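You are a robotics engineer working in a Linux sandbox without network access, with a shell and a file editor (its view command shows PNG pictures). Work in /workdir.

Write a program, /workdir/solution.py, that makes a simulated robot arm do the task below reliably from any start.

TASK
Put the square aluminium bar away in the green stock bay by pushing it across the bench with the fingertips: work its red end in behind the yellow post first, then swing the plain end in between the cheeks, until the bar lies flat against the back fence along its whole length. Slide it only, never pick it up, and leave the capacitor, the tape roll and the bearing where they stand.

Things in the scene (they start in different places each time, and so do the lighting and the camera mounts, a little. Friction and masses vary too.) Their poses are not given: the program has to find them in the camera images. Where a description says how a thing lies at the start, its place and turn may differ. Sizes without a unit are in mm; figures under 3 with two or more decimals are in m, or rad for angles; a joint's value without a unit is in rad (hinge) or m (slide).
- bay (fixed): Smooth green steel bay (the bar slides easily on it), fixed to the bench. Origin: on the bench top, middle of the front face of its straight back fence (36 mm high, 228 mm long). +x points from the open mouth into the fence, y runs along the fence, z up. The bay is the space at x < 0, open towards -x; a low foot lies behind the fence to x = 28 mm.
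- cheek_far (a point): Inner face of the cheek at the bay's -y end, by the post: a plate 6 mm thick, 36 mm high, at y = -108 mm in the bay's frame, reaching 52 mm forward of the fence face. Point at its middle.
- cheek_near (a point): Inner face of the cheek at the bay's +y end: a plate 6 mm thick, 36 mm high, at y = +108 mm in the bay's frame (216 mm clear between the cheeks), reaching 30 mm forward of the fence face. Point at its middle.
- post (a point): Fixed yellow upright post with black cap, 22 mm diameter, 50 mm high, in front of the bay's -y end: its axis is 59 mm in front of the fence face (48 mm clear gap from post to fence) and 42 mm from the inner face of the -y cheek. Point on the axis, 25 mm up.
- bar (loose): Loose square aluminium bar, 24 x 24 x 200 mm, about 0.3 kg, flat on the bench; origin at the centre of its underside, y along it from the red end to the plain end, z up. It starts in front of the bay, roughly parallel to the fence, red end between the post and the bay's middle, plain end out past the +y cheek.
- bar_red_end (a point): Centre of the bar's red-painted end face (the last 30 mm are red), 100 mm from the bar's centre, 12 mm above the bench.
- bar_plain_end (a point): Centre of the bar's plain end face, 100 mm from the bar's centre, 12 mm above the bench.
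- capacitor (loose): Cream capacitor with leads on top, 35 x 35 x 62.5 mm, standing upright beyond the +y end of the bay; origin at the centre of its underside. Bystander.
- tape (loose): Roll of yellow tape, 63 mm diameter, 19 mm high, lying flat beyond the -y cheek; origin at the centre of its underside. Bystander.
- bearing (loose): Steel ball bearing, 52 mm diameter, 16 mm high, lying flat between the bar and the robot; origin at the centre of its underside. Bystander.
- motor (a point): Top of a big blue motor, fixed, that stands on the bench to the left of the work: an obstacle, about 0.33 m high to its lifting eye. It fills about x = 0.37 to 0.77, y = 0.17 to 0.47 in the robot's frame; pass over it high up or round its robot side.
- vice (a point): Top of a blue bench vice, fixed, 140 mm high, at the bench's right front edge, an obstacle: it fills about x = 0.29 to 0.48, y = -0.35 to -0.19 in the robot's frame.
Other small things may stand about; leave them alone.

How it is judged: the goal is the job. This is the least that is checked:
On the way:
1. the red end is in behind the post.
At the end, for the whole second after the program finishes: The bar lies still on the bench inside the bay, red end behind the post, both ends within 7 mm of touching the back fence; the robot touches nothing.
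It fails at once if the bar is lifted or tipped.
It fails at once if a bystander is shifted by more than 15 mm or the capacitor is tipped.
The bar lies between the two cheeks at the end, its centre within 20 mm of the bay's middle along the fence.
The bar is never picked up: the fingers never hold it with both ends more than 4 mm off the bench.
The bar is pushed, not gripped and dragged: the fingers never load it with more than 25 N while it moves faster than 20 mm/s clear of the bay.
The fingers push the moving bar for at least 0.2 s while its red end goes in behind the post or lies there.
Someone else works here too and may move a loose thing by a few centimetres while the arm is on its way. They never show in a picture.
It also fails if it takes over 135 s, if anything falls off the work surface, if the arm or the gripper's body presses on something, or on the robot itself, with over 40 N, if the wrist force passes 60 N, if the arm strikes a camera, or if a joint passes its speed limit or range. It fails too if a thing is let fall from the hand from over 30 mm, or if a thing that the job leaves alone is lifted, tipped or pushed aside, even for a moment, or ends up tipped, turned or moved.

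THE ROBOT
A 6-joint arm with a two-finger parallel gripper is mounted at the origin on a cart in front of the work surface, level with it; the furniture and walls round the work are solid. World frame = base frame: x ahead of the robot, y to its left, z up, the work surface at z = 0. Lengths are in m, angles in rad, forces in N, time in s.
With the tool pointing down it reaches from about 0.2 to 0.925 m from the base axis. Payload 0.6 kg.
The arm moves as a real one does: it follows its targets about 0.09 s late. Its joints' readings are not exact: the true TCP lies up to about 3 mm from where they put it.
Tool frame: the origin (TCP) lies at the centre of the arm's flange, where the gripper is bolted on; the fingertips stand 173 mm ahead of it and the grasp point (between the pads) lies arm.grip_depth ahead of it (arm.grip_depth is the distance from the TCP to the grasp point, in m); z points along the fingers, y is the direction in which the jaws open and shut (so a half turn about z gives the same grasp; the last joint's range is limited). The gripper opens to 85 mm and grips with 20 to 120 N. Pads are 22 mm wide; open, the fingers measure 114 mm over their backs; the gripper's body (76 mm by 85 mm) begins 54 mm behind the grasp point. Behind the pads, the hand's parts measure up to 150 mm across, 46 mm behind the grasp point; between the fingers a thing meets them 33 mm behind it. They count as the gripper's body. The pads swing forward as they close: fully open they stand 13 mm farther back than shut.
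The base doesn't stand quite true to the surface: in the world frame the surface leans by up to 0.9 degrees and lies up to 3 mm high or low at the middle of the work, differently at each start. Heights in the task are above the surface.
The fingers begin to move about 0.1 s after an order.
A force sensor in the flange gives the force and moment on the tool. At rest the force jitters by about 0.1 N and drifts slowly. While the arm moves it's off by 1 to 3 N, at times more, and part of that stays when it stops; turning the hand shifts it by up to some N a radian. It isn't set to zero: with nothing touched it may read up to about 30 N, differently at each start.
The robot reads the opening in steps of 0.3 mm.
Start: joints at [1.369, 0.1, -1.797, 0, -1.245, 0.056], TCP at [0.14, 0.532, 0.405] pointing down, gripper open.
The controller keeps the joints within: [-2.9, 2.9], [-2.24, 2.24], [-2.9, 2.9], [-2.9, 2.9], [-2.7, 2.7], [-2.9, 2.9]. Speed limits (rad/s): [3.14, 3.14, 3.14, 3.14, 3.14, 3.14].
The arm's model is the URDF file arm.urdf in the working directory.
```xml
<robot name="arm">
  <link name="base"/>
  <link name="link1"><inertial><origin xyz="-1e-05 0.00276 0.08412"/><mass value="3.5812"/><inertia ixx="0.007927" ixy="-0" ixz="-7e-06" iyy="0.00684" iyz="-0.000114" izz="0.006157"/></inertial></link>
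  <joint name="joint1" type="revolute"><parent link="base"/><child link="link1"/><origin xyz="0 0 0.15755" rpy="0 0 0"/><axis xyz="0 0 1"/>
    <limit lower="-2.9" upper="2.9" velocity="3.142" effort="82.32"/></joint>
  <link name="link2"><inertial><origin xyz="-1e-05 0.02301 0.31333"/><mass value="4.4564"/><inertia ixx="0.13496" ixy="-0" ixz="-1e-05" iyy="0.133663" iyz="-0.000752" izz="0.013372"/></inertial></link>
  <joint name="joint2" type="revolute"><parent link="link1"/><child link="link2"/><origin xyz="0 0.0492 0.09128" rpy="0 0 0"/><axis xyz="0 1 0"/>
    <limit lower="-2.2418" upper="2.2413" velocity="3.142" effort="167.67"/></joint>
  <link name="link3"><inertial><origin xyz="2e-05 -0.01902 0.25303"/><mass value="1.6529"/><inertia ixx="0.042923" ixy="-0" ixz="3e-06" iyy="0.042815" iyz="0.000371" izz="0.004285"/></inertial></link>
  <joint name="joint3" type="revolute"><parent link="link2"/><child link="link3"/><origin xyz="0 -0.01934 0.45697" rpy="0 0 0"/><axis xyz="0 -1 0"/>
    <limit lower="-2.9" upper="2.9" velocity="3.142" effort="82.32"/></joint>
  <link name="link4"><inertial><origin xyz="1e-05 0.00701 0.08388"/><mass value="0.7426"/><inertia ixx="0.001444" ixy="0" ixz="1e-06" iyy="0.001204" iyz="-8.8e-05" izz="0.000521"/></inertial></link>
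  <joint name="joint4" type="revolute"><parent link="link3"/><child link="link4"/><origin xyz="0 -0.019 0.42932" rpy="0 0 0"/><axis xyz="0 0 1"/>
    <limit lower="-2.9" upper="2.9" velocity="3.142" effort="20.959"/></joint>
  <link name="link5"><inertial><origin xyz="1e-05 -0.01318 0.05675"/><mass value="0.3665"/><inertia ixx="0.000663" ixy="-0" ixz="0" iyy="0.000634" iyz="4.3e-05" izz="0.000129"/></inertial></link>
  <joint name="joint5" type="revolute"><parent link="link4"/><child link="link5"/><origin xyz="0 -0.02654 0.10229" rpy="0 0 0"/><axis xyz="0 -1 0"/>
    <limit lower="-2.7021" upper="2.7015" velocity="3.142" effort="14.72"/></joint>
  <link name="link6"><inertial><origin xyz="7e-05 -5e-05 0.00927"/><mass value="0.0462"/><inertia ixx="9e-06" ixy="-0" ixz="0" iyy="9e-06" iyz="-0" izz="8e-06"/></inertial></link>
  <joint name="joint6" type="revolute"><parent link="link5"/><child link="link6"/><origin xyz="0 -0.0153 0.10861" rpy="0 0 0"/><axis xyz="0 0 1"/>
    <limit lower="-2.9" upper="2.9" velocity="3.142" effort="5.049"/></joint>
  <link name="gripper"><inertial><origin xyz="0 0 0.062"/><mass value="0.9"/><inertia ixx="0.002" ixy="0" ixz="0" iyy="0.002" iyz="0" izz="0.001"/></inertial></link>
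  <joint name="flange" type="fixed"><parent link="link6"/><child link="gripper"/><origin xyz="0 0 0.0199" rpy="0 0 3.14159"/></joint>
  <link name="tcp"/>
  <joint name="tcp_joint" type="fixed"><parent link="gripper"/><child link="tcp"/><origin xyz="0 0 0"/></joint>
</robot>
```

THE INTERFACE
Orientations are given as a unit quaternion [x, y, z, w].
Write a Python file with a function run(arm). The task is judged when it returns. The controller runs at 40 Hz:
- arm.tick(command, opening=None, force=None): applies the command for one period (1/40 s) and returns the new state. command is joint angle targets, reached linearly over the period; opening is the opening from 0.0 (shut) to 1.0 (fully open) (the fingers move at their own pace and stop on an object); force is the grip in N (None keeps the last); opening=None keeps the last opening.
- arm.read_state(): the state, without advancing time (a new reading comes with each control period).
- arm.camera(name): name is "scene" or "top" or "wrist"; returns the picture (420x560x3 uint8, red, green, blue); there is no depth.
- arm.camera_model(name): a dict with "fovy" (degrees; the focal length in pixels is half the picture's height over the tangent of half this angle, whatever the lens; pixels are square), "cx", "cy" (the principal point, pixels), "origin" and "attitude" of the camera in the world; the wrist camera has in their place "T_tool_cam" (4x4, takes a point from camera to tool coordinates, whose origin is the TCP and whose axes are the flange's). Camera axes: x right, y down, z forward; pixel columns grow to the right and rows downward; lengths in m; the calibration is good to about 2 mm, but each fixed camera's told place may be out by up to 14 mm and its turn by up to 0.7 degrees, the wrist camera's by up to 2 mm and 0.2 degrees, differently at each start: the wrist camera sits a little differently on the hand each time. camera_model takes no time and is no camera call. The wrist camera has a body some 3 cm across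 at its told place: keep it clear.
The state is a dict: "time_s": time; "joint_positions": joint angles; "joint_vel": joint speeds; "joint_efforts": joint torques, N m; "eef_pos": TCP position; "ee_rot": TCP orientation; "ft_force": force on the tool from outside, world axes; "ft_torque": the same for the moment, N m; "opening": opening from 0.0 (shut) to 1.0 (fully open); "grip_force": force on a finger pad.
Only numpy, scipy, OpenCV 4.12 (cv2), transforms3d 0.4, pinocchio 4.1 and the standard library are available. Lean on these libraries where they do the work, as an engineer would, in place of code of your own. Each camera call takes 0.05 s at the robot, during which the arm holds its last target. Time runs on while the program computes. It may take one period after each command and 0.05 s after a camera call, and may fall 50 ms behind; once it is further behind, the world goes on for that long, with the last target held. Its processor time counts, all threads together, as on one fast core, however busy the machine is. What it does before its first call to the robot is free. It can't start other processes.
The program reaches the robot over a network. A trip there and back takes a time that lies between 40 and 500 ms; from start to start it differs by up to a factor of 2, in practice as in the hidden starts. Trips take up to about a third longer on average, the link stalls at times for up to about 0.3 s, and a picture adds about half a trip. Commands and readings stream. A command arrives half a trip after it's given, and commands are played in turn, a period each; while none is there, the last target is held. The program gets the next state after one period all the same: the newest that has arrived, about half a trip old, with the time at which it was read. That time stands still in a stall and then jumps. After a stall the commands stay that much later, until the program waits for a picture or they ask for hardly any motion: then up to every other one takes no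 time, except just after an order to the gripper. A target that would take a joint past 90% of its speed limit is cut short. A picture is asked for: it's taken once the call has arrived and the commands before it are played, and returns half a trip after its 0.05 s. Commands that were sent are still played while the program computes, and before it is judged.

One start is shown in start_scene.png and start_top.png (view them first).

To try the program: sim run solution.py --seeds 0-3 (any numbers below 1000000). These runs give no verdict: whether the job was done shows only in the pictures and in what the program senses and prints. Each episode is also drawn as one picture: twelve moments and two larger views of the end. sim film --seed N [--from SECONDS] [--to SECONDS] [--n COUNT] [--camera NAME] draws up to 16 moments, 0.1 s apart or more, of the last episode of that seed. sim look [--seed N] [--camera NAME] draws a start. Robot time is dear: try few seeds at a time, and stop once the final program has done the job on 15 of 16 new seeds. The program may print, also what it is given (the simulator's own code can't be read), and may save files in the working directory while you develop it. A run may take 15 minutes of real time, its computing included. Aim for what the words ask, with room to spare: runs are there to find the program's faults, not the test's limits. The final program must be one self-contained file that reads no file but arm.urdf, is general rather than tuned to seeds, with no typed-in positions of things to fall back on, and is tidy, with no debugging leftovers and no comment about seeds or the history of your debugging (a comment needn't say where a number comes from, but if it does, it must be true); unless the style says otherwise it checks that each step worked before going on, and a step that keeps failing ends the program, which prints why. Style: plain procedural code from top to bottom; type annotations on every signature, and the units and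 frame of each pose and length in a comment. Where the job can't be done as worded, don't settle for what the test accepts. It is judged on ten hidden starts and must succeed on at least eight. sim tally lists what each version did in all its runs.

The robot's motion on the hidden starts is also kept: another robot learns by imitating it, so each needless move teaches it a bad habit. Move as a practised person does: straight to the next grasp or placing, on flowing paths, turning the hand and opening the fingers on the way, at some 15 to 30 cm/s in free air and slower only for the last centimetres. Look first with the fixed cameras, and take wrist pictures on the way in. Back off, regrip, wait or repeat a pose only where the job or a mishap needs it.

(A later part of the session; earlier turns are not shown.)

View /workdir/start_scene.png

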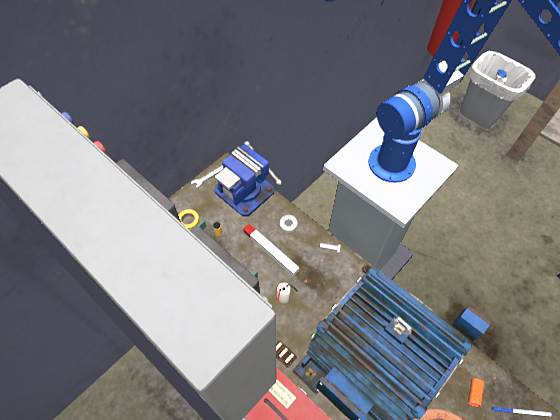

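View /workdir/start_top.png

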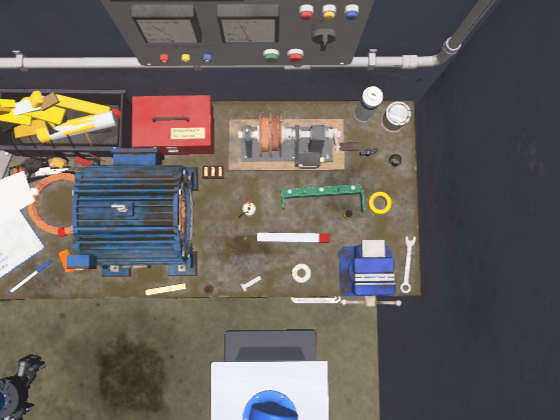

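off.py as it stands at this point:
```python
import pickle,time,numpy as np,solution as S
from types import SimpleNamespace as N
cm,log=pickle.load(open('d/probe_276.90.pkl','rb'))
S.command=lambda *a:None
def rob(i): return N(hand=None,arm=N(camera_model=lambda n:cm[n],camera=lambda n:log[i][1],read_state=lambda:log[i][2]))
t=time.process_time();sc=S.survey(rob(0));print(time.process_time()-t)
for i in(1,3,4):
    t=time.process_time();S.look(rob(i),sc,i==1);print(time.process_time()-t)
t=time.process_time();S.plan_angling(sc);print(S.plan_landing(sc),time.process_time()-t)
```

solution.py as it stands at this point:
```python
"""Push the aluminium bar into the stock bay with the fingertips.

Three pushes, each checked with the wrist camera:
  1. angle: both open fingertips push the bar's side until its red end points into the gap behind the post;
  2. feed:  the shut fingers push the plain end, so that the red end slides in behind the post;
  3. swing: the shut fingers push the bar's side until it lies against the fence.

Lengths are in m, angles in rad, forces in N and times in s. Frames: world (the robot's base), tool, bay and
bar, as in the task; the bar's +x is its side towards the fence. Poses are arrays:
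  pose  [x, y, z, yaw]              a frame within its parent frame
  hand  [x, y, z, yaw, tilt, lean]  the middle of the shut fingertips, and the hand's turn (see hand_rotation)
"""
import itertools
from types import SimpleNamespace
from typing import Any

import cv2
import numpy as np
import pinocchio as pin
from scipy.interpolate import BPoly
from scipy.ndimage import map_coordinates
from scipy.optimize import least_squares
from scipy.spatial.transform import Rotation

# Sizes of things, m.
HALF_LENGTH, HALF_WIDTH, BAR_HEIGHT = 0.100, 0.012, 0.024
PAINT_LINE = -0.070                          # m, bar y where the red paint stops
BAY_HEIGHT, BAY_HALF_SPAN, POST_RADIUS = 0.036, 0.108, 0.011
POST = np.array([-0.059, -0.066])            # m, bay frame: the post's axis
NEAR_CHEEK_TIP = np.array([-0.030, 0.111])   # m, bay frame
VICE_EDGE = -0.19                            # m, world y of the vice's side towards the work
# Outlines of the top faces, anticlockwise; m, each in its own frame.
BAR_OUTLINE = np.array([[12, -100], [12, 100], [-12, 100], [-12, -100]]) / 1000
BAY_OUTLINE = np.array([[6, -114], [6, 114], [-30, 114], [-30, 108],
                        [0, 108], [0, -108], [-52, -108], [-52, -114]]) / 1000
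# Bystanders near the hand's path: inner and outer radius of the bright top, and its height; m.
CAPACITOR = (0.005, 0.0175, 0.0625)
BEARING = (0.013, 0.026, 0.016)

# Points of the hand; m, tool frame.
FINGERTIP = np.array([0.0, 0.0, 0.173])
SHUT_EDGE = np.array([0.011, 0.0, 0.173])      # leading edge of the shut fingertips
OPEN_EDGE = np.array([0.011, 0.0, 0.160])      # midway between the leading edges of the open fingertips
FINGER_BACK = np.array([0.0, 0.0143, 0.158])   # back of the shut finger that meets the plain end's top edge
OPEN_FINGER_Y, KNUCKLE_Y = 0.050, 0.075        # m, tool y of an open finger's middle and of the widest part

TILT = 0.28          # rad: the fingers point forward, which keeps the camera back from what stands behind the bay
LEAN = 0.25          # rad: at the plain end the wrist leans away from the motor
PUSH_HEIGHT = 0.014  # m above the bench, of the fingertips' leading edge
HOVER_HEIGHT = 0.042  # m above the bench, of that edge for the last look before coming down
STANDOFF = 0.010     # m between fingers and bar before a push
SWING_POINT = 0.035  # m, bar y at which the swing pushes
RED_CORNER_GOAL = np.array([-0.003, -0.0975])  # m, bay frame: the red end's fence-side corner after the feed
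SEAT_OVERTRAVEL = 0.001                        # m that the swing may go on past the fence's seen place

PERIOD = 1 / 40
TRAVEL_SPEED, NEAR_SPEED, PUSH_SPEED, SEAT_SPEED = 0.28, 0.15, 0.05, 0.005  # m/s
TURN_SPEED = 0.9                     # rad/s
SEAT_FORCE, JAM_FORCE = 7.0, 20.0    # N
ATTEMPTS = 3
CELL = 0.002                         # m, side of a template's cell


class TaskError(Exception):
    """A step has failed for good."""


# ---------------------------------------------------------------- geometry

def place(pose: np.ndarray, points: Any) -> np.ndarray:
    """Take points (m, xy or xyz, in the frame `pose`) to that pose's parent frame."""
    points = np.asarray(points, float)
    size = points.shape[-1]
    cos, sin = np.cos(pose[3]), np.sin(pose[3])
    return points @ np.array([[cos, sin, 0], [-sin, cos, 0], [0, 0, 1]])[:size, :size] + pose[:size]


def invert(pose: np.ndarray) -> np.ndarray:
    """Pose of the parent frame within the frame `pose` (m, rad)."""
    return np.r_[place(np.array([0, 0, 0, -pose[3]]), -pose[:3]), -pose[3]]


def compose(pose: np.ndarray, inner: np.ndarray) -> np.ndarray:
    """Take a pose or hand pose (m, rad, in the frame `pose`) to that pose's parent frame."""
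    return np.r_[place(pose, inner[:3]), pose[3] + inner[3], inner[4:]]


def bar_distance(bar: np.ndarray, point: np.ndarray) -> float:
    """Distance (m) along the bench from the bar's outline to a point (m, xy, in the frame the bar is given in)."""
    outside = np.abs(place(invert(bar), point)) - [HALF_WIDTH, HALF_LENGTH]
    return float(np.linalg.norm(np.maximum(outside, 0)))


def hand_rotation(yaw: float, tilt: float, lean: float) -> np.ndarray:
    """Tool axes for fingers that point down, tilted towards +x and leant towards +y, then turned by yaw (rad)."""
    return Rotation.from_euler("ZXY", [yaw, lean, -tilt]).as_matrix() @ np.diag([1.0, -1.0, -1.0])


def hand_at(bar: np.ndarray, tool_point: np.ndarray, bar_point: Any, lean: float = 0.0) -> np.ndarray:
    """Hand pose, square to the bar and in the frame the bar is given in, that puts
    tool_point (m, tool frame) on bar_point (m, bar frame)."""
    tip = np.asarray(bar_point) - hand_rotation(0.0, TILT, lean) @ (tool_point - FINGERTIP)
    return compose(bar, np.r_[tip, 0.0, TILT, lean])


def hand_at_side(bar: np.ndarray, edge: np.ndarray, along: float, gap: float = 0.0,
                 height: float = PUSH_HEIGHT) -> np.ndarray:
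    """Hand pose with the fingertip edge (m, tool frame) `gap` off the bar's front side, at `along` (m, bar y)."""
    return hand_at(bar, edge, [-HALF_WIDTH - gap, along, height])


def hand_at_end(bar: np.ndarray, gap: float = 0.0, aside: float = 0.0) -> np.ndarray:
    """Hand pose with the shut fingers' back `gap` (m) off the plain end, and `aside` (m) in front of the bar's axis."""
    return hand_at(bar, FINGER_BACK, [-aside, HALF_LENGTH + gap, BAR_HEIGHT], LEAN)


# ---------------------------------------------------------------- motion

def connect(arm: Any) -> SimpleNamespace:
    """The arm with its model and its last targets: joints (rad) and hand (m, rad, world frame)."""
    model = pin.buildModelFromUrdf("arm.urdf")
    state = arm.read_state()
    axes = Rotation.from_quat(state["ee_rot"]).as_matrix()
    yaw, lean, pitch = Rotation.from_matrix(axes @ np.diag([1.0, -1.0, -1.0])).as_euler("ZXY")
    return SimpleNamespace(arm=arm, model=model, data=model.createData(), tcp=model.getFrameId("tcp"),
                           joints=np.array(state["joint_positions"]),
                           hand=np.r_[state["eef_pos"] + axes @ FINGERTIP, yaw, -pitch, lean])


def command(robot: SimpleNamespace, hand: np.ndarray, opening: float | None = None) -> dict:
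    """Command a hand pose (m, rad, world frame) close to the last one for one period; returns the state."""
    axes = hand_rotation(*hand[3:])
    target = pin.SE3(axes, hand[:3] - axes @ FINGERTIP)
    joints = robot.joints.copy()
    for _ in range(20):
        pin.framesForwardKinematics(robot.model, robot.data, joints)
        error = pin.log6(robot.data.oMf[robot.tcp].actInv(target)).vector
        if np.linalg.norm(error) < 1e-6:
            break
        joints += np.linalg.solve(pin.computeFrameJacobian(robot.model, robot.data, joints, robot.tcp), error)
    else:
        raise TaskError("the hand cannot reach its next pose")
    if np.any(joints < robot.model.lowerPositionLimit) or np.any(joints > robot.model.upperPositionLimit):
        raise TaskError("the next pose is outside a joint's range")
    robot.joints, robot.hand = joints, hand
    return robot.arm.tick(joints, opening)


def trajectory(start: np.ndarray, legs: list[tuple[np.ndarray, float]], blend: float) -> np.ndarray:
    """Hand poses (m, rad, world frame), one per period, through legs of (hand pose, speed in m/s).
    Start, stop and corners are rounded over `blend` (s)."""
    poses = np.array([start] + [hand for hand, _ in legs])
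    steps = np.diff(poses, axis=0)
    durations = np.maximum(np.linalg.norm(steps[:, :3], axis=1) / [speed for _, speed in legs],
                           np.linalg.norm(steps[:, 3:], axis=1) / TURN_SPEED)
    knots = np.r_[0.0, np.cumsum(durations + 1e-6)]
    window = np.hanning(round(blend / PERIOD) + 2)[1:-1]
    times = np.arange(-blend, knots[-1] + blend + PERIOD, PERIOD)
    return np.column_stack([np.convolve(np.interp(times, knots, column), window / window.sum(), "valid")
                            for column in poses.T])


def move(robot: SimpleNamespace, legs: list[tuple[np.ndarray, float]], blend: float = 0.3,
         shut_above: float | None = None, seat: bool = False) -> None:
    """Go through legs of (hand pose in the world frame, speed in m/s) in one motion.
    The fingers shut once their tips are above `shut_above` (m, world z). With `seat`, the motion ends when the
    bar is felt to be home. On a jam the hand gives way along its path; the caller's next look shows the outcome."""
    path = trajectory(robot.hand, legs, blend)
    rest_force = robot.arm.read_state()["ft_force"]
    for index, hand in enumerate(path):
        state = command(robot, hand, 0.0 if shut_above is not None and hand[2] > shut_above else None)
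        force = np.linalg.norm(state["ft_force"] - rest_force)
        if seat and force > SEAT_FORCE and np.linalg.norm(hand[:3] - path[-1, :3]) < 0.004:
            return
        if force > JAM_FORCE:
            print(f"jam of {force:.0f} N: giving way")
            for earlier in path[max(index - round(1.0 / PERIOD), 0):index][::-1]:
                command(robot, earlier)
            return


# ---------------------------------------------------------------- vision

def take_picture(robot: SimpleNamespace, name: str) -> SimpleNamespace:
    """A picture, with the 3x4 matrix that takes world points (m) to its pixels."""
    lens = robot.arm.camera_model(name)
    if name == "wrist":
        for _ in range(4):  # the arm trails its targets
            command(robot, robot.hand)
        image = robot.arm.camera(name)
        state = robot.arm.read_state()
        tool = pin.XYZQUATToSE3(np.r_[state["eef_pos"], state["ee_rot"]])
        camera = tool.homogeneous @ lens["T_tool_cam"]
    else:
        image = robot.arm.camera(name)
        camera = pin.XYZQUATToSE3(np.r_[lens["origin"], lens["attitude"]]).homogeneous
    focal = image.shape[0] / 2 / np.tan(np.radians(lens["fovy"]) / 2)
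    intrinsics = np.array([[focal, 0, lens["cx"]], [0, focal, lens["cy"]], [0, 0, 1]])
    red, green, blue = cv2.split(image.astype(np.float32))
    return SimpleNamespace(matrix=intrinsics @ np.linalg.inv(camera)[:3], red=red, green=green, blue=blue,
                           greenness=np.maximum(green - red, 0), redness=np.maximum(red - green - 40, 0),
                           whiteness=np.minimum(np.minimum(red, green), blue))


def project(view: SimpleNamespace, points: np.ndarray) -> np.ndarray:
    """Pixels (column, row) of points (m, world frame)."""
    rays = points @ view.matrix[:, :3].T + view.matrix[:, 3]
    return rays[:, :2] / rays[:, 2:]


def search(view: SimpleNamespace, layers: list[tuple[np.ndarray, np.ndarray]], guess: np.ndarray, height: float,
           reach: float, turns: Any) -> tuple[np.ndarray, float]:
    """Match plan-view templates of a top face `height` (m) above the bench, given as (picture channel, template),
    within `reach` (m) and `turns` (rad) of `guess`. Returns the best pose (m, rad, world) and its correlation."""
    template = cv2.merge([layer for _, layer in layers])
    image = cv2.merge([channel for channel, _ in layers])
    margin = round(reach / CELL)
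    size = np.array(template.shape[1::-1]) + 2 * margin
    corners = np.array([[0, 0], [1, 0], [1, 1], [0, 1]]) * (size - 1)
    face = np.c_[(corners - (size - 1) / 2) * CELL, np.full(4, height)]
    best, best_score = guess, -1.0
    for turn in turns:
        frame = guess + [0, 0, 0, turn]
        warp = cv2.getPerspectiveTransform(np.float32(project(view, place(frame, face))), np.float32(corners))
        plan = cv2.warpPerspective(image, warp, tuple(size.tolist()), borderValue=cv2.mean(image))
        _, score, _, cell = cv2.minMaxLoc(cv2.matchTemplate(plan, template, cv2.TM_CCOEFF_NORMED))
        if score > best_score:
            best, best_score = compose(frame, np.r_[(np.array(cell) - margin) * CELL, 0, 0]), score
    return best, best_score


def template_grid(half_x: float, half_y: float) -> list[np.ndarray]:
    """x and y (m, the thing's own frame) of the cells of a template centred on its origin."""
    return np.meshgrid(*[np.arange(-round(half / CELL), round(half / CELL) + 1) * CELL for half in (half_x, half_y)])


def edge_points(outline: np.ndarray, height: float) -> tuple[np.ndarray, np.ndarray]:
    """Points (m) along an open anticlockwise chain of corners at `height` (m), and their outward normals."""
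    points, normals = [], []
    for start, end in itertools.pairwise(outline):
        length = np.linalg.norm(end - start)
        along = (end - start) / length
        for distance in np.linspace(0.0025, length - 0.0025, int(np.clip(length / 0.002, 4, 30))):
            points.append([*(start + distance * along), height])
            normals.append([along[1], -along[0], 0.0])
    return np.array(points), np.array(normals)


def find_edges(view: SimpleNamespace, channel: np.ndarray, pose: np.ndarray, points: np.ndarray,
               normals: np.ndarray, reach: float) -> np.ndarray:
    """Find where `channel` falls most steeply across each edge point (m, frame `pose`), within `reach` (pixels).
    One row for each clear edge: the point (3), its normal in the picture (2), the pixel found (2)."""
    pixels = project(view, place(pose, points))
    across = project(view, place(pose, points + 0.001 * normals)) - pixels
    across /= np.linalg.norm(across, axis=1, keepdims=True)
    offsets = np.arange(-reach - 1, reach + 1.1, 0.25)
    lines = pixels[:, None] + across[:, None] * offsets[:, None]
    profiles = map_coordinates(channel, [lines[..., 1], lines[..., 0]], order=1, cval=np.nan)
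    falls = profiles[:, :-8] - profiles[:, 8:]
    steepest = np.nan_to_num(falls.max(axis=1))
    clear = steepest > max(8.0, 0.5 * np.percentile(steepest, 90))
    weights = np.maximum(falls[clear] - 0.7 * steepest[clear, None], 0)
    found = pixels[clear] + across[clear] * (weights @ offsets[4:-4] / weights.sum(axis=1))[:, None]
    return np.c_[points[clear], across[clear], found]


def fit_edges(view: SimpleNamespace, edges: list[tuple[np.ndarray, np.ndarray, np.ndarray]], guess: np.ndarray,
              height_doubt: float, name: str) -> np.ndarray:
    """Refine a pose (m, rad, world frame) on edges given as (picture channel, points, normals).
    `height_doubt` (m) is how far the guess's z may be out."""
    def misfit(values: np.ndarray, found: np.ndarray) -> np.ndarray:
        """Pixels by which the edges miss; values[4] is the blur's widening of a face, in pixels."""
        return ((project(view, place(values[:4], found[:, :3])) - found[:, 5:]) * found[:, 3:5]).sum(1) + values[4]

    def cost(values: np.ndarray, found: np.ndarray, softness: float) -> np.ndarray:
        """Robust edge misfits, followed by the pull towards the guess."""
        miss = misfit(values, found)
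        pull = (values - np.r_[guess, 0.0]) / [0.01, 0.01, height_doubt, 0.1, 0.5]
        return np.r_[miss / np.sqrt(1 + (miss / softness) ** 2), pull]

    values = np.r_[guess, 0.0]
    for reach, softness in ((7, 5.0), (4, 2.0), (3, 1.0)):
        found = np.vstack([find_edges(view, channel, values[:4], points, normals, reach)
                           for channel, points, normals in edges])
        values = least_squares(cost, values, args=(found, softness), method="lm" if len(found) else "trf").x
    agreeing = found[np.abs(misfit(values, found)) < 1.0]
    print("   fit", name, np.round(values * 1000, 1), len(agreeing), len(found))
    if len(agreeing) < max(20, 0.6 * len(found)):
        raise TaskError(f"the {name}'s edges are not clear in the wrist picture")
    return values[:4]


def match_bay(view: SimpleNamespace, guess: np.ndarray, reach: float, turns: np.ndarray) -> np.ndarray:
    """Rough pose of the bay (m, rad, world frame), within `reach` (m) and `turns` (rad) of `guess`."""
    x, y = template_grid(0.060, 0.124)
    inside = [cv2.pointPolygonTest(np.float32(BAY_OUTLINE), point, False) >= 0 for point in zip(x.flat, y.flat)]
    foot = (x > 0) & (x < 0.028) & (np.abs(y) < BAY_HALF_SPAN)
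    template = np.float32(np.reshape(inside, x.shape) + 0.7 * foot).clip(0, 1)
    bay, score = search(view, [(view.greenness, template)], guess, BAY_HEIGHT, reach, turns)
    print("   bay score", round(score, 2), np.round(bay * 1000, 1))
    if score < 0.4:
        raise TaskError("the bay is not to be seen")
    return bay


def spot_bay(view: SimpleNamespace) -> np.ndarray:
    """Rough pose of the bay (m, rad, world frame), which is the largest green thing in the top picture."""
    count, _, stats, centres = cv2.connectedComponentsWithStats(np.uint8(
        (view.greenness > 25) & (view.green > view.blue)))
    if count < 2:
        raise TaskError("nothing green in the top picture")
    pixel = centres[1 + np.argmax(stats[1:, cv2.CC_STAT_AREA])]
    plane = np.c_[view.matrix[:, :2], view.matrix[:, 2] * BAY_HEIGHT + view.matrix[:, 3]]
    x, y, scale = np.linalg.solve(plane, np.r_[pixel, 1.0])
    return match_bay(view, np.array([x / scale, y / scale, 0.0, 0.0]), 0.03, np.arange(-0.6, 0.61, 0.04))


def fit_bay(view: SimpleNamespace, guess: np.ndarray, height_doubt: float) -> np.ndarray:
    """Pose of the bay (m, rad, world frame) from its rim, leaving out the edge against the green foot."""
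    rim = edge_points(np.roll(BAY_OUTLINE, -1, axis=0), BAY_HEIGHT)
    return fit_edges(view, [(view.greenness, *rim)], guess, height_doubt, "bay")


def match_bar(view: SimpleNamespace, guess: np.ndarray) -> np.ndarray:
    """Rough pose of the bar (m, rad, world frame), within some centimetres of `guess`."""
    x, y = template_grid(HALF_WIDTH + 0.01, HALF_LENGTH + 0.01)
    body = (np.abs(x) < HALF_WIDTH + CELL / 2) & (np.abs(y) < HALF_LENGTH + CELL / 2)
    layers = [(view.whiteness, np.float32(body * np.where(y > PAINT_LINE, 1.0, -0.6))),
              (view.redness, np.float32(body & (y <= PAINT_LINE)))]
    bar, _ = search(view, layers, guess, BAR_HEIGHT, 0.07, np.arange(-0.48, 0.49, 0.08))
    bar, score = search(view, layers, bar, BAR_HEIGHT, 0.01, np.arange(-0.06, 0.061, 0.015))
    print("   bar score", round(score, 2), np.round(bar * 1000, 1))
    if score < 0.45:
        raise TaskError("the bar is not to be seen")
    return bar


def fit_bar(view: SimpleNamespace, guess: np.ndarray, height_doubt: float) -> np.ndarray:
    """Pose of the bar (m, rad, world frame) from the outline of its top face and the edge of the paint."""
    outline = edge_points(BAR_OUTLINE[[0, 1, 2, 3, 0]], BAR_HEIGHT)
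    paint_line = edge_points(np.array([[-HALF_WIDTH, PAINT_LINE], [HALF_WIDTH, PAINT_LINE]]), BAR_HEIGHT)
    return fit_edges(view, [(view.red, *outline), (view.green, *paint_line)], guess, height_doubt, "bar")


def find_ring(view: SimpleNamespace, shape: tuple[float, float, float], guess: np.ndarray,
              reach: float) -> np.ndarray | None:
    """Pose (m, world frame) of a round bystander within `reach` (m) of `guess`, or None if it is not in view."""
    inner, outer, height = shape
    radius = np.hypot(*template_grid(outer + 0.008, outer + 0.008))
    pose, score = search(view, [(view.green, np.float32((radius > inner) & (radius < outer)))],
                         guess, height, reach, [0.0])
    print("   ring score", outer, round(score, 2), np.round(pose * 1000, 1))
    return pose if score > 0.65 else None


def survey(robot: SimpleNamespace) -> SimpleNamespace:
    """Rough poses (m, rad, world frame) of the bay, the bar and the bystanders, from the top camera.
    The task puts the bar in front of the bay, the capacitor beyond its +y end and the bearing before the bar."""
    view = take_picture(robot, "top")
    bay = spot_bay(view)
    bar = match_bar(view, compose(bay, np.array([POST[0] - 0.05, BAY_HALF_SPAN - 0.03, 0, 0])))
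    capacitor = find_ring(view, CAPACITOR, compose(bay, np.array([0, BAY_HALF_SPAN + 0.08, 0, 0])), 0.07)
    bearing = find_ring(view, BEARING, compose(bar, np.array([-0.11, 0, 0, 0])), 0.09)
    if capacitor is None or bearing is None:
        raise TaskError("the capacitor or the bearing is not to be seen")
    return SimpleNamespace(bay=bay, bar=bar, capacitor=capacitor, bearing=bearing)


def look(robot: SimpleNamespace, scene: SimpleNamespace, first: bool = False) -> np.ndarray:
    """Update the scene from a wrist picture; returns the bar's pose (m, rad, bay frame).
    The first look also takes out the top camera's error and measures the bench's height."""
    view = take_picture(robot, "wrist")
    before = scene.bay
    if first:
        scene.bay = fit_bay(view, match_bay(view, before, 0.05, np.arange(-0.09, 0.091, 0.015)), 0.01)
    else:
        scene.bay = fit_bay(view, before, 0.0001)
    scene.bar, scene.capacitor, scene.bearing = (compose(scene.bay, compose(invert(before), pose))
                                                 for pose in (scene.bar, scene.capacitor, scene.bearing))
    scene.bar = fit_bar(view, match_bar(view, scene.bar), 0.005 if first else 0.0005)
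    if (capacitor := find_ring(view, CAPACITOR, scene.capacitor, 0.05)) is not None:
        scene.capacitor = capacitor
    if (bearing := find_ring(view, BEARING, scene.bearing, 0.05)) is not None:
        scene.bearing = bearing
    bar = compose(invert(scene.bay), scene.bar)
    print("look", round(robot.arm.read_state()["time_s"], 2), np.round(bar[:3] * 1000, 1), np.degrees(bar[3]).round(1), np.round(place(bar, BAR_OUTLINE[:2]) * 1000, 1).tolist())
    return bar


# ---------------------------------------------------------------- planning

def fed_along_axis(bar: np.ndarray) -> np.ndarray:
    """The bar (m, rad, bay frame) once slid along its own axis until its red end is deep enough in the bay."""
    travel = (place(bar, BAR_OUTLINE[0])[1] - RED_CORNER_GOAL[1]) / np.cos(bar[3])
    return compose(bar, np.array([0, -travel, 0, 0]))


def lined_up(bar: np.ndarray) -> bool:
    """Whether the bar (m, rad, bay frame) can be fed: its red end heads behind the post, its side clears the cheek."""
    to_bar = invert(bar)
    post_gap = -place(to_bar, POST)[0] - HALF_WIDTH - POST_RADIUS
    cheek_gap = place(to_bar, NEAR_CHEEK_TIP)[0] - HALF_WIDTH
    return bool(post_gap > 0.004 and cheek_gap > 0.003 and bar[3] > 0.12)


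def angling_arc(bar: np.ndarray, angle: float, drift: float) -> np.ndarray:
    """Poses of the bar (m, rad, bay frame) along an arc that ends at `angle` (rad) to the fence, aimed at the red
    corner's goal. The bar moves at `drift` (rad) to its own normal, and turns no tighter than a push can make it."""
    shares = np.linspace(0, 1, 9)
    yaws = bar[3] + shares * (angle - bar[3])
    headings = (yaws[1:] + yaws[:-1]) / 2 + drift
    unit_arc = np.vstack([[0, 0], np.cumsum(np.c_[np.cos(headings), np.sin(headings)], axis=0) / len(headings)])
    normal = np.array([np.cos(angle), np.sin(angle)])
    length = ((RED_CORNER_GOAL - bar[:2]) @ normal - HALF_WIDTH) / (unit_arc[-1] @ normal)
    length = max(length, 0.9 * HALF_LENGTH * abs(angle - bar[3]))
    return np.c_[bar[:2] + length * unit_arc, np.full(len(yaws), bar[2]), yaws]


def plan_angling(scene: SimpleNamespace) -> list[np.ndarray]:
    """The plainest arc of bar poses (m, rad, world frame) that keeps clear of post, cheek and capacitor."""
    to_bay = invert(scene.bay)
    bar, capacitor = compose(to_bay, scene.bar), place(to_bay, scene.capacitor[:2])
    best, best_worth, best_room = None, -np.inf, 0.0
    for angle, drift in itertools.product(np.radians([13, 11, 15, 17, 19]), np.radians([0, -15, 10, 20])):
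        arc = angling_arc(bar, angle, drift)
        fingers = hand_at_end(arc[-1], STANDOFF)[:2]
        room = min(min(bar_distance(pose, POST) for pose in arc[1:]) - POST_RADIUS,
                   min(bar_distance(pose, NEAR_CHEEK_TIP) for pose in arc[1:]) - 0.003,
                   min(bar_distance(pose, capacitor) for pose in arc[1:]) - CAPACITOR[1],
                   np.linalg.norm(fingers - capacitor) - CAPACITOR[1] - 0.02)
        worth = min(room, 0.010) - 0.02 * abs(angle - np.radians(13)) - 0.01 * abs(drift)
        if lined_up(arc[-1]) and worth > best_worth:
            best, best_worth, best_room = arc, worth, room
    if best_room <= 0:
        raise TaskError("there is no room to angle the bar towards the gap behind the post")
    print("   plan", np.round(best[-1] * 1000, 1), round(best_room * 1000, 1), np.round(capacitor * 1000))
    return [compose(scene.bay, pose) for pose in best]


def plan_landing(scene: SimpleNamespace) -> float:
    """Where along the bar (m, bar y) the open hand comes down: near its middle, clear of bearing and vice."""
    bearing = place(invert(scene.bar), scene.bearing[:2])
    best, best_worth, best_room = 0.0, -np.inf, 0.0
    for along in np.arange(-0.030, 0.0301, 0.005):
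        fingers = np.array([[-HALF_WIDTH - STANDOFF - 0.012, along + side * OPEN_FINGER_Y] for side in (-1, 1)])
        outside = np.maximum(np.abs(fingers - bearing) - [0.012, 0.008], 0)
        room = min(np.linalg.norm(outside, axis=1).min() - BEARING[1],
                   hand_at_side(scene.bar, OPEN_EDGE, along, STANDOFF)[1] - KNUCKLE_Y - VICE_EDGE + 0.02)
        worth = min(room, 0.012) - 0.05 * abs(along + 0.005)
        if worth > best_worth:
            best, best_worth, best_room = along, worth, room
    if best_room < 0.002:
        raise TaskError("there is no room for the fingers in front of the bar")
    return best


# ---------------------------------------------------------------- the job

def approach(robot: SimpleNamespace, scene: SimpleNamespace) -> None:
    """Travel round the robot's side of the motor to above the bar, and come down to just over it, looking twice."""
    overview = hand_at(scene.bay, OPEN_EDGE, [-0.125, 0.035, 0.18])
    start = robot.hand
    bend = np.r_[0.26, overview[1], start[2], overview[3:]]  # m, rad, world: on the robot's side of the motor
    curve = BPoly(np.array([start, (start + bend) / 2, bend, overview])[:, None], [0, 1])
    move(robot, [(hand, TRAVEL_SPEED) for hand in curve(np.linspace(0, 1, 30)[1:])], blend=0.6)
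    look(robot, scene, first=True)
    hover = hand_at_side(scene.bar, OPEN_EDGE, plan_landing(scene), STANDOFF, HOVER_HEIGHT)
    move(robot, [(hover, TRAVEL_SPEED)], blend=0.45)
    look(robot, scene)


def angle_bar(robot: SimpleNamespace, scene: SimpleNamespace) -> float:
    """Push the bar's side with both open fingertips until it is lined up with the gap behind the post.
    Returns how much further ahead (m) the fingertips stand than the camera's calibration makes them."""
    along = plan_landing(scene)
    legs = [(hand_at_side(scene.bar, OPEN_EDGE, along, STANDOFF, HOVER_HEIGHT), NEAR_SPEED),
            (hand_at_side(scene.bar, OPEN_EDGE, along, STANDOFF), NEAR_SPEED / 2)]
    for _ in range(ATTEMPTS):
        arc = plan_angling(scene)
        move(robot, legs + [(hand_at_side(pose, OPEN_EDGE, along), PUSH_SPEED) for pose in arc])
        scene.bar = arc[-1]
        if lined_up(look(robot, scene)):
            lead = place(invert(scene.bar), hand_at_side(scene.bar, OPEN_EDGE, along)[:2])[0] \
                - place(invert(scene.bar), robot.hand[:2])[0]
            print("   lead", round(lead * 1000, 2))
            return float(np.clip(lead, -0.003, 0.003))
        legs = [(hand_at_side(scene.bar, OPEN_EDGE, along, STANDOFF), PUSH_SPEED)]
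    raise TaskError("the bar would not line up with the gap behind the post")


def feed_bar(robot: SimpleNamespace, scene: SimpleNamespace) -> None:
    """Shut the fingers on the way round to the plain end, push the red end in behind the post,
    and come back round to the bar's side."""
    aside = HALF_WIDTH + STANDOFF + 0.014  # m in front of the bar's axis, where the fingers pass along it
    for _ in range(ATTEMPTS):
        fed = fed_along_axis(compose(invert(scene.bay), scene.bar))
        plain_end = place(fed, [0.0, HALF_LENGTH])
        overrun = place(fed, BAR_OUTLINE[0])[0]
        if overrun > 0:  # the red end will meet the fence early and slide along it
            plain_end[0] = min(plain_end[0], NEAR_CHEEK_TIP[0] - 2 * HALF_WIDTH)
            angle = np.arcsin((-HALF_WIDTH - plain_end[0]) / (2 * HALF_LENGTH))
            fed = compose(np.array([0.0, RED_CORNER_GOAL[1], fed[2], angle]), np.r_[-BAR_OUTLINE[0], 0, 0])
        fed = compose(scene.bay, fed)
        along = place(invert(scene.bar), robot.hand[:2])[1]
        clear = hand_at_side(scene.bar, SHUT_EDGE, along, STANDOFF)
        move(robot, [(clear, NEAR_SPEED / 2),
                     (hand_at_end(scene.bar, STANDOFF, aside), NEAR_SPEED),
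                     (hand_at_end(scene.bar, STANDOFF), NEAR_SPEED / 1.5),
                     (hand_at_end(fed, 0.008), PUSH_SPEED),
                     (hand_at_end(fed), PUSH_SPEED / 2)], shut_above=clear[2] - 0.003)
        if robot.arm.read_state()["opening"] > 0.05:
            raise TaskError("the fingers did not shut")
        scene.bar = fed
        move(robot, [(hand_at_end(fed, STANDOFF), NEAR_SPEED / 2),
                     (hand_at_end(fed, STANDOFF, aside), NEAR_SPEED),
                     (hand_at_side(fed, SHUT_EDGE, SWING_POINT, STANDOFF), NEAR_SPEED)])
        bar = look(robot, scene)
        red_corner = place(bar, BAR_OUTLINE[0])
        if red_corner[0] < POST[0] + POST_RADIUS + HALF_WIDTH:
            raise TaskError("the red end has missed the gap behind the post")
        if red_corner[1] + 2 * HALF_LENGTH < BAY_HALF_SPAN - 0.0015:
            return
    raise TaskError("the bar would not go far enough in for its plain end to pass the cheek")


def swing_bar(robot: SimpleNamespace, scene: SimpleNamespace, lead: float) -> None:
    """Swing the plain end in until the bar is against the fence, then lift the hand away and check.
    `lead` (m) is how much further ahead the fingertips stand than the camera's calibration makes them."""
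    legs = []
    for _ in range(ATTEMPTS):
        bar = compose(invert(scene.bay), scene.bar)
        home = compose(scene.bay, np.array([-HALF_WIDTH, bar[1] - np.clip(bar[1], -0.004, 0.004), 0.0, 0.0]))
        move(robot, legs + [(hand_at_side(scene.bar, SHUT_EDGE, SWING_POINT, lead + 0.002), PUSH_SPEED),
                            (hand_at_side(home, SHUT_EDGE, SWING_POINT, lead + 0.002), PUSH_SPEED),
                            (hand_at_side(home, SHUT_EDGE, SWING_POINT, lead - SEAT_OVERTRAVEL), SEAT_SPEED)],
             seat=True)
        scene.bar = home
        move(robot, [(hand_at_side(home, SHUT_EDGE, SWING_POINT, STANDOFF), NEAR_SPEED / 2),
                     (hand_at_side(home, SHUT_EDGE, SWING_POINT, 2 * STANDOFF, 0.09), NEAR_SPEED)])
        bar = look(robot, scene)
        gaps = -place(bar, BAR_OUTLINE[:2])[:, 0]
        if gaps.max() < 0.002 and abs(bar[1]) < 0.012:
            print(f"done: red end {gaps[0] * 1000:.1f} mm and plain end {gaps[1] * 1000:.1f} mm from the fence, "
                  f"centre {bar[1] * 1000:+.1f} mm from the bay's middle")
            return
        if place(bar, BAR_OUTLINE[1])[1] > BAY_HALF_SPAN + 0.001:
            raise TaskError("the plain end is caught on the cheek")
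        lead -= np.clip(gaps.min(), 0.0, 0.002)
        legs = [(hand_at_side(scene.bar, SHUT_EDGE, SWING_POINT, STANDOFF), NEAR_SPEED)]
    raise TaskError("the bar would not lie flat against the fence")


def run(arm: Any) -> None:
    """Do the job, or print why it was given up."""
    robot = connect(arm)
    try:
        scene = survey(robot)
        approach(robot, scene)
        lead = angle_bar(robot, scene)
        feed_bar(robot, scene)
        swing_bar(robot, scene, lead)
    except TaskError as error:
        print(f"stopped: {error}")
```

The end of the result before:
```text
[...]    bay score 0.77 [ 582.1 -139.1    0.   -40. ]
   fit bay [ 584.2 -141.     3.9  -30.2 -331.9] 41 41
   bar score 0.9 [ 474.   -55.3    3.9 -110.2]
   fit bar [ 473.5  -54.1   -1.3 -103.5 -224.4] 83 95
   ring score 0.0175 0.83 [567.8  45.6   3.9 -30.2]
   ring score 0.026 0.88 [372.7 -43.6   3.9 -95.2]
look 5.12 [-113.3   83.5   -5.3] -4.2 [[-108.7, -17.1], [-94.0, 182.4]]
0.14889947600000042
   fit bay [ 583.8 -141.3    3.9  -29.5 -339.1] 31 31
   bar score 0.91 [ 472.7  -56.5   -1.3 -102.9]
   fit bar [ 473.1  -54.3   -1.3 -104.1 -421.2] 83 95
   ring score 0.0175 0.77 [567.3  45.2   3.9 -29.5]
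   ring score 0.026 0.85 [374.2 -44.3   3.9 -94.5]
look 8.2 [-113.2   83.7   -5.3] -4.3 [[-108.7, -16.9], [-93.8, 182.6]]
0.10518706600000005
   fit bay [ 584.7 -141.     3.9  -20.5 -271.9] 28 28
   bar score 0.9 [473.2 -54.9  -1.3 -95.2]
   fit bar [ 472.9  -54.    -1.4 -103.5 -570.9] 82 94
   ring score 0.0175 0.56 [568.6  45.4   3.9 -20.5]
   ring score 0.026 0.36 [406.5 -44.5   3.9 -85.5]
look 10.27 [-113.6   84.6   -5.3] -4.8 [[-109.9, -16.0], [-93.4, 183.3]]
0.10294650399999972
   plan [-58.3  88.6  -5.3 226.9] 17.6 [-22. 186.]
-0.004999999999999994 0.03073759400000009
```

```bash
cd /workdir; cat > off2.py <<'E'
import pickle,time,numpy as np,solution as S,cv2
from types import SimpleNamespace as N
cm,log=pickle.load(open('d/probe_276.90.pkl','rb'))
S.command=lambda *a:None
def rob(i): return N(hand=None,arm=N(camera_model=lambda n:cm[n],camera=lambda n:log[i][1],read_state=lambda:log[i][2]))
np.set_printoptions(linewidth=200,suppress=True,precision=1)
def res(v,ch,pose,out,h):
    for a,b in zip(out[:-1],out[1:]):
        f=S.find_edges(v,ch,pose,*S.edge_points(np.array([a,b]),h),4)
        if len(f): print(a*1e3,b*1e3,len(f),(((f[:,5:]-S.project(v,S.place(pose,f[:,:3])))*f[:,3:5]).sum(1))[::max(1,len(f)//10)])
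for i in (1,3,4):
    v=S.take_picture(rob(i),'wrist');print('bar',i)
    p=np.array([.473,-.0542,-.002,-.1038]);res(v,v.red,p,S.BAR_OUTLINE[[0,1,2,3,0]],.024);res(v,v.green,p,np.array([[-.012,-.07],[.012,-.07]]),.024)
for i in (1,3,7):
    v=S.take_picture(rob(i),'wrist');print('bay',i)
    res(v,v.greenness,np.array([.5848,-.1415,-.0015,-.033]),np.roll(S.BAY_OUTLINE,-1,0),.036)
print(log[1][1][70:100,400].T);print(log[1][1][100,262:284].T)
print(log[4][1][205:275,280].T)
E
python off2.py
```

```text
bar 1
[  12. -100.] [ 12. 100.] 30 [0.2 0.2 0.1 0.1 0.1 0.3 0.1 0.3 0.1 0.3]
[ 12. 100.] [-12. 100.] 12 [0.  0.  0.1 0.2 0.3 0.4 0.2 0.2 0.  0.1 0.3 0.2]
[-12. 100.] [ -12. -100.] 30 [-0.6 -0.6 -0.4 -0.7 -0.4 -0.8 -0.7 -0.8 -0.8 -0.7]
[ -12. -100.] [  12. -100.] 12 [-0.5 -0.3 -0.3 -0.2 -0.2 -0.3 -0.2 -0.1 -0.1 -0.2 -0.1 -0.1]
[-12. -70.] [ 12. -70.] 12 [1.3 1.4 1.2 1.4 1.4 1.3 1.3 1.5 1.5 1.5 1.6 1.5]
bar 3
[  12. -100.] [ 12. 100.] 30 [-0.8 -0.5 -0.6 -0.5 -0.6 -0.5 -0.5 -0.4 -0.3 -0.4]
[ 12. 100.] [-12. 100.] 12 [-0.3 -0.3 -0.1 -0.1 -0.1 -0.2 -0.2 -0.3 -0.2 -0.1 -0.1  0. ]
[-12. 100.] [ -12. -100.] 30 [-0.5 -0.3 -0.2 -0.1 -0.3 -0.5 -0.6 -0.5 -0.3 -0.2]
[ -12. -100.] [  12. -100.] 12 [-0.   0.1  0.1  0.1  0.1  0.1  0.2  0.2  0.4  0.2  0.4  0.2]
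[-12. -70.] [ 12. -70.] 12 [1.9 2.  2.  2.  2.1 2.  2.1 2.1 2.1 2.2 2.1 2.3]
bar 4
[  12. -100.] [ 12. 100.] 30 [-1.2 -1.  -1.  -1.1 -1.3 -1.2 -1.1 -1.  -1.2 -1.2]
[ 12. 100.] [-12. 100.] 12 [0.4 0.2 0.3 0.3 0.3 0.4 0.4 0.5 0.3 0.3 0.2 0.3]
[-12. 100.] [ -12. -100.] 30 [ 0.3  0.3  0.2  0.1  0.  -0.1 -0.4 -0.4 -0.1  0.1]
[ -12. -100.] [  12. -100.] 12 [-0.6 -0.4 -0.4 -0.4 -0.2 -0.2 -0.1  0.  -0.1 -0.1  0.1 -0. ]
[-12. -70.] [ 12. -70.] 12 [2.  2.1 2.  2.  2.1 2.2 2.2 2.2 2.4 2.3 2.4 2.3]
bay 1
[  6. 114.] [-30. 114.] 18 [0.5 0.6 0.5 0.5 0.4 0.5 0.5 0.5 0.6 0.5 0.5 0.5 0.4 0.5 0.5 0.5 0.4 0.5]
[-30. 114.] [-30. 108.] 4 [0.2 0.3 0.5 0.4]
[-30. 108.] [  0. 108.] 14 [-1.1 -1.1 -1.1 -1.2 -1.2 -1.1 -1.1 -1.1 -0.9 -1.  -1.  -1.1 -0.9 -1. ]
[  0. 108.] [   0. -108.] 30 [-1.  -0.8 -0.8 -0.9 -1.1 -1.  -1.1 -1.  -0.9 -0.8]
[   0. -108.] [ -52. -108.] 18 [-0.1  0.  -0.2 -0.3  0.3 -0.   0.2 -0.  -0.1  0.1  0.1  0.3  0.4  0.   0.2  0.4  0.6  0.4]
[ -52. -108.] [ -52. -114.] 4 [-0.8 -0.8 -0.8 -0.8]
bay 3
[  6. 114.] [-30. 114.] 18 [0.4 0.4 0.4 0.3 0.4 0.3 0.3 0.3 0.3 0.3 0.3 0.4 0.3 0.3 0.3 0.2 0.1 0.2]
[-30. 114.] [-30. 108.] 4 [-0.2 -0.4 -0.4 -0. ]
[-30. 108.] [  0. 108.] 15 [-0.7 -0.8 -0.8 -0.6 -0.7 -0.6 -0.7 -0.6 -0.6 -0.9 -0.7 -1.4 -1.3 -1.5 -1.6]
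[  0. 108.] [   0. -108.] 23 [-1.  -0.8 -1.  -0.8 -0.7 -0.8 -1.  -0.5 -0.5 -0.7 -0.4 -0.6]
bay 7
[  6. 114.] [-30. 114.] 18 [-0.7 -0.7 -0.7 -0.7 -0.7 -0.6 -0.6 -0.6 -0.6 -0.6 -0.6 -0.6 -0.7 -0.7 -0.7 -0.6 -0.6 -0.6]
[-30. 114.] [-30. 108.] 4 [-0.2 -0.2 -0.2 -0.2]
[-30. 108.] [  0. 108.] 15 [ 0.2  0.6  1.   0.7  0.7  0.8 -0.1  0.3  0.1  0.1  0.   0.1  0.2  0.4 -0.2]
[  0. 108.] [   0. -108.] 29 [ 0.2 -0.  -0.1 -0.1  0.1 -0.1 -0.  -0.2 -0.1 -0.1  0.  -0.2  0.1 -0.2 -0. ]
[   0. -108.] [ -52. -108.] 26 [-1.2 -1.  -1.  -0.8 -0.5 -0.8 -0.8 -0.6 -0.3 -0.9 -0.7 -0.6 -0.5]
[ -52. -108.] [ -52. -114.] 4 [-0.6 -0.6 -0.5 -0.5]
[ -52. -114.] [   6. -114.] 28 [-0.2 -0.2 -0.2 -0.2 -0.1 -0.2 -0.  -0.   0.1  0.   0.2  0.4  0.4  0.5]
[[ 97  83  79  77  76  77  79  82  77  76  69  52  43  36  37  40  33  40  53  82 105 118 121 120 121 121 124 122 121 117]
 [134 136 139 137 136 140 144 148 143 135 122  97  75  64  63  63  59  62  69  88 102 110 112 113 112 113 115 113 112 110]
 [114 109 109 108 105 106 110 113 110 104  96  75  60  49  48  51  46  49  55  74  86  93  94  96  94  97  98  97  95  93]]
[[126 124 125 121 119 112  94  80  79  85  83  80  72  66  82 106 118 119 119 119 118 117]
 [117 115 117 112 108 114 125 135 144 150 149 142 127 102  95 102 107 106 109 107 107 108]
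 [ 96  95  92  89  86  91  98 105 111 119 116 111  95  78  74  79  85  81  84  82  81  86]]
[[118 118 117 119 112 107  99  89  88  90  87  98 125 159 191 210 220 224 223 224 224 222 220 221 222 225 224 224 225 228 228 229 229 229 228 227 228 227 225 224 222 224 222 224 226 225 226 228 227
  226 227 226 228 228 226 222 209 183 146 109  97  98  96  98  94  94  95  99 102 101]
 [110 111 112 111 108 101  96  89  89  91  87 100 124 162 192 213 221 225 226 226 225 223 222 224 222 225 227 226 227 229 229 230 230 232 230 229 229 229 227 226 224 226 224 226 227 227 228 229 229
  228 229 228 229 228 228 223 210 183 144 102  86  86  83  84  84  84  86  91  92  90]
 [ 95  97  96  96  94  90  91  88  88  89  89  96 123 157 189 209 219 222 223 224 223 221 221 222 221 224 225 224 225 226 228 227 227 230 229 228 229 226 224 224 222 223 222 224 224 225 226 227 227
  227 227 225 226 228 226 222 208 178 133  86  62  59  57  58  56  56  60  64  66  67]]
```

```bash
cd /workdir; python - <<'E'
s=open('/workdir/solution.py').read()
def rep(a,b):
    global s
    assert a in s,a
    s=s.replace(a,b)
rep("PAINT_LINE = -0.070                          # m, bar y where the red paint stops","PAINT_LINE = -0.0712                         # m, bar y where the red paint is seen to stop")
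rep('''              height_doubt: float, name: str) -> np.ndarray:
    """Refine a pose (m, rad, world frame) on edges given as (picture channel, points, normals).
    `height_doubt` (m) is how far the guess's z may be out."""''','''              doubt: list[float]) -> np.ndarray | None:
    """Refine a pose (m, rad, world frame) on edges given as (picture channel, points, normals); None if they are
    not clear. `doubt` (m, rad) is how far each part of the guess may be out."""''')
rep("[0.01, 0.01, height_doubt, 0.1, 0.5]","np.r_[doubt, 0.5]")
rep(', method="lm" if len(found) else "trf")',', method="lm")')
rep('''    print("   fit", name, np''','''    print("   fit", len(edges), np''')
rep('''    if len(agreeing) < max(20, 0.6 * len(found)):
        raise TaskError(f"the {name}'s edges are not clear in the wrist picture")
    return values[:4]''','''    return values[:4] if len(agreeing) >= max(30, 0.6 * len(found)) else None''')
rep("height_doubt: float) -> np.ndarray:\n    \"\"\"Pose of the bay","doubt: list[float]) -> np.ndarray | None:\n    \"\"\"Pose of the bay")
rep('''    return fit_edges(view, [(view.greenness, *rim)], guess, height_doubt, "bay")''','''    lit_green = np.maximum(view.green - 0.5 * view.red - np.maximum(view.red - 130, 0), 30)
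    return fit_edges(view, [(lit_green, *rim)], guess, doubt)''')
rep('''    return fit_edges(view, [(view.red, *outline), (view.green, *paint_line)], guess, height_doubt, "bar")''','''    bar = fit_edges(view, [(view.red, *outline), (view.green, *paint_line)], guess, [0.01, 0.01, height_doubt, 0.1])
    if bar is None:
        raise TaskError("the bar's edges are not clear in the wrist picture")
    return bar''')
rep('''        scene.bay = fit_bay(view, match_bay(view, before, 0.05, np.arange(-0.09, 0.091, 0.015)), 0.01)
    else:
        scene.bay = fit_bay(view, before, 0.0001)
''','''        bay = fit_bay(view, match_bay(view, before, 0.05, np.arange(-0.09, 0.091, 0.015)), [0.01, 0.01, 0.005, 0.1])
        if bay is None:
            raise TaskError("the bay's edges are not clear in the wrist picture")
    else:
        bay = fit_bay(view, before, [0.0003, 0.0003, 0.0001, 0.001])
    scene.bay = before if bay is None else bay
''')
rep("0.5 * np.percentile","0.4 * np.percentile")
rep("length / 0.002, 4, 30","length / 0.002, 4, 40")
rep('''    robot = connect(arm)
''','''    cv2.setNumThreads(1)
    robot = connect(arm)
''')
open('/workdir/solution.py','w').write(s)
E
python off.py | grep -v score
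cat > wrap.txt <<'E'

_run = run
def run(arm):
    import pickle
    pics=[];ticks=[];cm={n:arm.camera_model(n) for n in('top','wrist')}
    def camera(n):
        im=arm.camera(n);pics.append((n,im,arm.read_state(),len(ticks)));return im
    def tick(q,o=None):
        s=arm.tick(q,o);ticks.append((np.array(q),o,s));return s
    name=f"d/r_{cm['top']['origin'][0]*1e4:.0f}_{-cm['top']['origin'][1]*1e4:.0f}.pkl";print(name)
    try:_run(SimpleNamespace(camera=camera,tick=tick,read_state=arm.read_state,camera_model=arm.camera_model))
    finally: pickle.dump((cm,pics,ticks),open(name,'wb'))
E
cat > dev.sh <<'E'
cat solution.py wrap.txt > dev.py; sim run dev.py --seeds $1
E
sh dev.sh 4
```

```text
0.1485558279999999
   fit 1 [ 585.  -140.8   -1.1  -33.2 -508.8] 104 104
   fit 2 [ 473.5  -54.1   -1.4 -103.7 -213.7] 116 116
look 5.12 [-114.4   82.9   -0.3] -4.0 [[-109.4, -17.7], [-95.4, 181.8]]
0.13776355099999993
   fit 1 [ 584.8 -141.    -1.1  -33.2 -577.4] 67 67
   fit 2 [ 473.   -54.3   -1.4 -104.5 -398.4] 116 116
look 8.2 [-114.6   83.    -0.3] -4.1 [[-109.8, -17.6], [-95.5, 181.9]]
0.09322945199999988
   fit 1 [ 584.7 -140.8   -1.1  -33.  -599.4] 32 32
   fit 2 [ 472.9  -54.    -1.4 -103.3 -571.6] 116 116
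look 10.27 [-114.6   83.    -0.3] -4.0 [[-109.6, -17.6], [-95.6, 181.9]]
0.09593192200000011
   plan [-58.   87.4  -0.3 226.9] 17.6 [-22. 188.]
-0.004999999999999994 0.028743243000000085
seed 4: ran (21.72 s, 0.37 s of it while the program computed)
  peaks (forces smoothed over 0.04 s; joint_speed as a share of its limit): {'wrist_N': 2.96, 'joint_speed': 0.32}
  printed:
    d/r_4237_84.pkl
       bay score 0.87 [ 615.3 -108.1    0.  -200. ]
       bar score 0.94 [ 534.1  -10.8    0.  -265. ]
       ring score 0.0175 0.86 [ 636.6   87.6    0.  -200. ]
       ring score 0.026 0.9 [ 436.5   34.3    0.  -265. ]
       bay score 0.73 [ 625.6 -118.2    0.  -185. ]
       fit 1 [ 626.2 -117.     1.9 -175.9  -70.9] 73 73
       bar score 0.94 [ 549.5  -19.2    1.9 -255.9]
       fit 2 [ 550.   -19.5    1.2 -247.5  251.8] 116 116
       ring score 0.0175 0.68 [ 651.    79.7    1.9 -175.9]
       ring score 0.026 0.88 [ 450.4   21.6    1.9 -240.9]
    look 5.19 [-92.1  82.6  -0.7] -4.1 [[-87.3, -18.0], [-73.0, 181.5]]
       fit 1 [ 626.4 -115.9    2.  -176.  -250. ] 23 23
       bar score 0.94 [ 550.   -19.5    1.2 -247.5]
       fit 2 [ 549.6  -18.9    2.9 -247.6  -11.8] 114 116
       ring score 0.0175 0.25 [ 656.    28.1    1.9 -175.9]
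       ring score 0.026 0.31 [ 483.1  -37.9    1.9 -240.9]
    look 7.31 [-92.6  83.1   0.9] -4.1 [[-87.8, -17.5], [-73.4, 182.0]]
       plan [-57.6  85.8   0.9 226.9] 17.6 [-10. 198.]
       fit 1 [ 626.3 -116.4    2.  -176.  -493.4] 25 27
       bar score 0.92 [586.5 -22.3   2.9  51. ]
       fit 2 [ 586.2  -23.2    2.    49.1 -304.8] 110 116
       ring score 0.0175 0.33 [ 597.    38.6    1.9 -175.9]
       ring score 0.026 0.25 [ 487.6   47.5    1.9 -240.9]
    look 10.09 [-55.8  85.3   0. ] 12.9 [[-21.8, -9.5], [-66.4, 185.4]]
       lead 1.67
       fit 1 [ 626.  -117.7    1.9 -175.8 -422. ] 27 27
       bar score 0.83 [ 590.6 -113.4    2.    49.1]
       fit 2 [ 590.3 -113.3    1.5   46.1 -260.6] 94 94
       ring score 0.0175 0.14 [ 628.5   33.     1.9 -175.9]
       ring score 0.026 0.25 [ 471.4  -26.8    1.9 -240.9]
    look 16.44 [-35.9  -2.7  -0.4] 12.7 [[-2.2, -97.6], [-46.2, 97.5]]
       fit 1 [ 626.4 -116.9    1.9 -176.2  -88.4] 79 109
       bar score 0.92 [ 614.6 -114.8    1.9 -176.2]
       fit 2 [ 615.4 -114.     1.8 -176.  -171.7] 116 116
       ring score 0.0175 0.47 [ 688.6   38.6    1.9 -176.2]
       ring score 0.026 0.28 [ 454.1  -22.4    1.9 -241.2]
    look 20.12 [-11.3   0.9  -0. ] 0.0 [[0.7, -99.1], [0.7, 100.9]]
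    done: red end -0.7 mm and plain end -0.7 mm from the fence, centre +0.9 mm from the bay's middle
seed 4 drawn, picture: /workdir/pics/film_4_4.png
1 run
```

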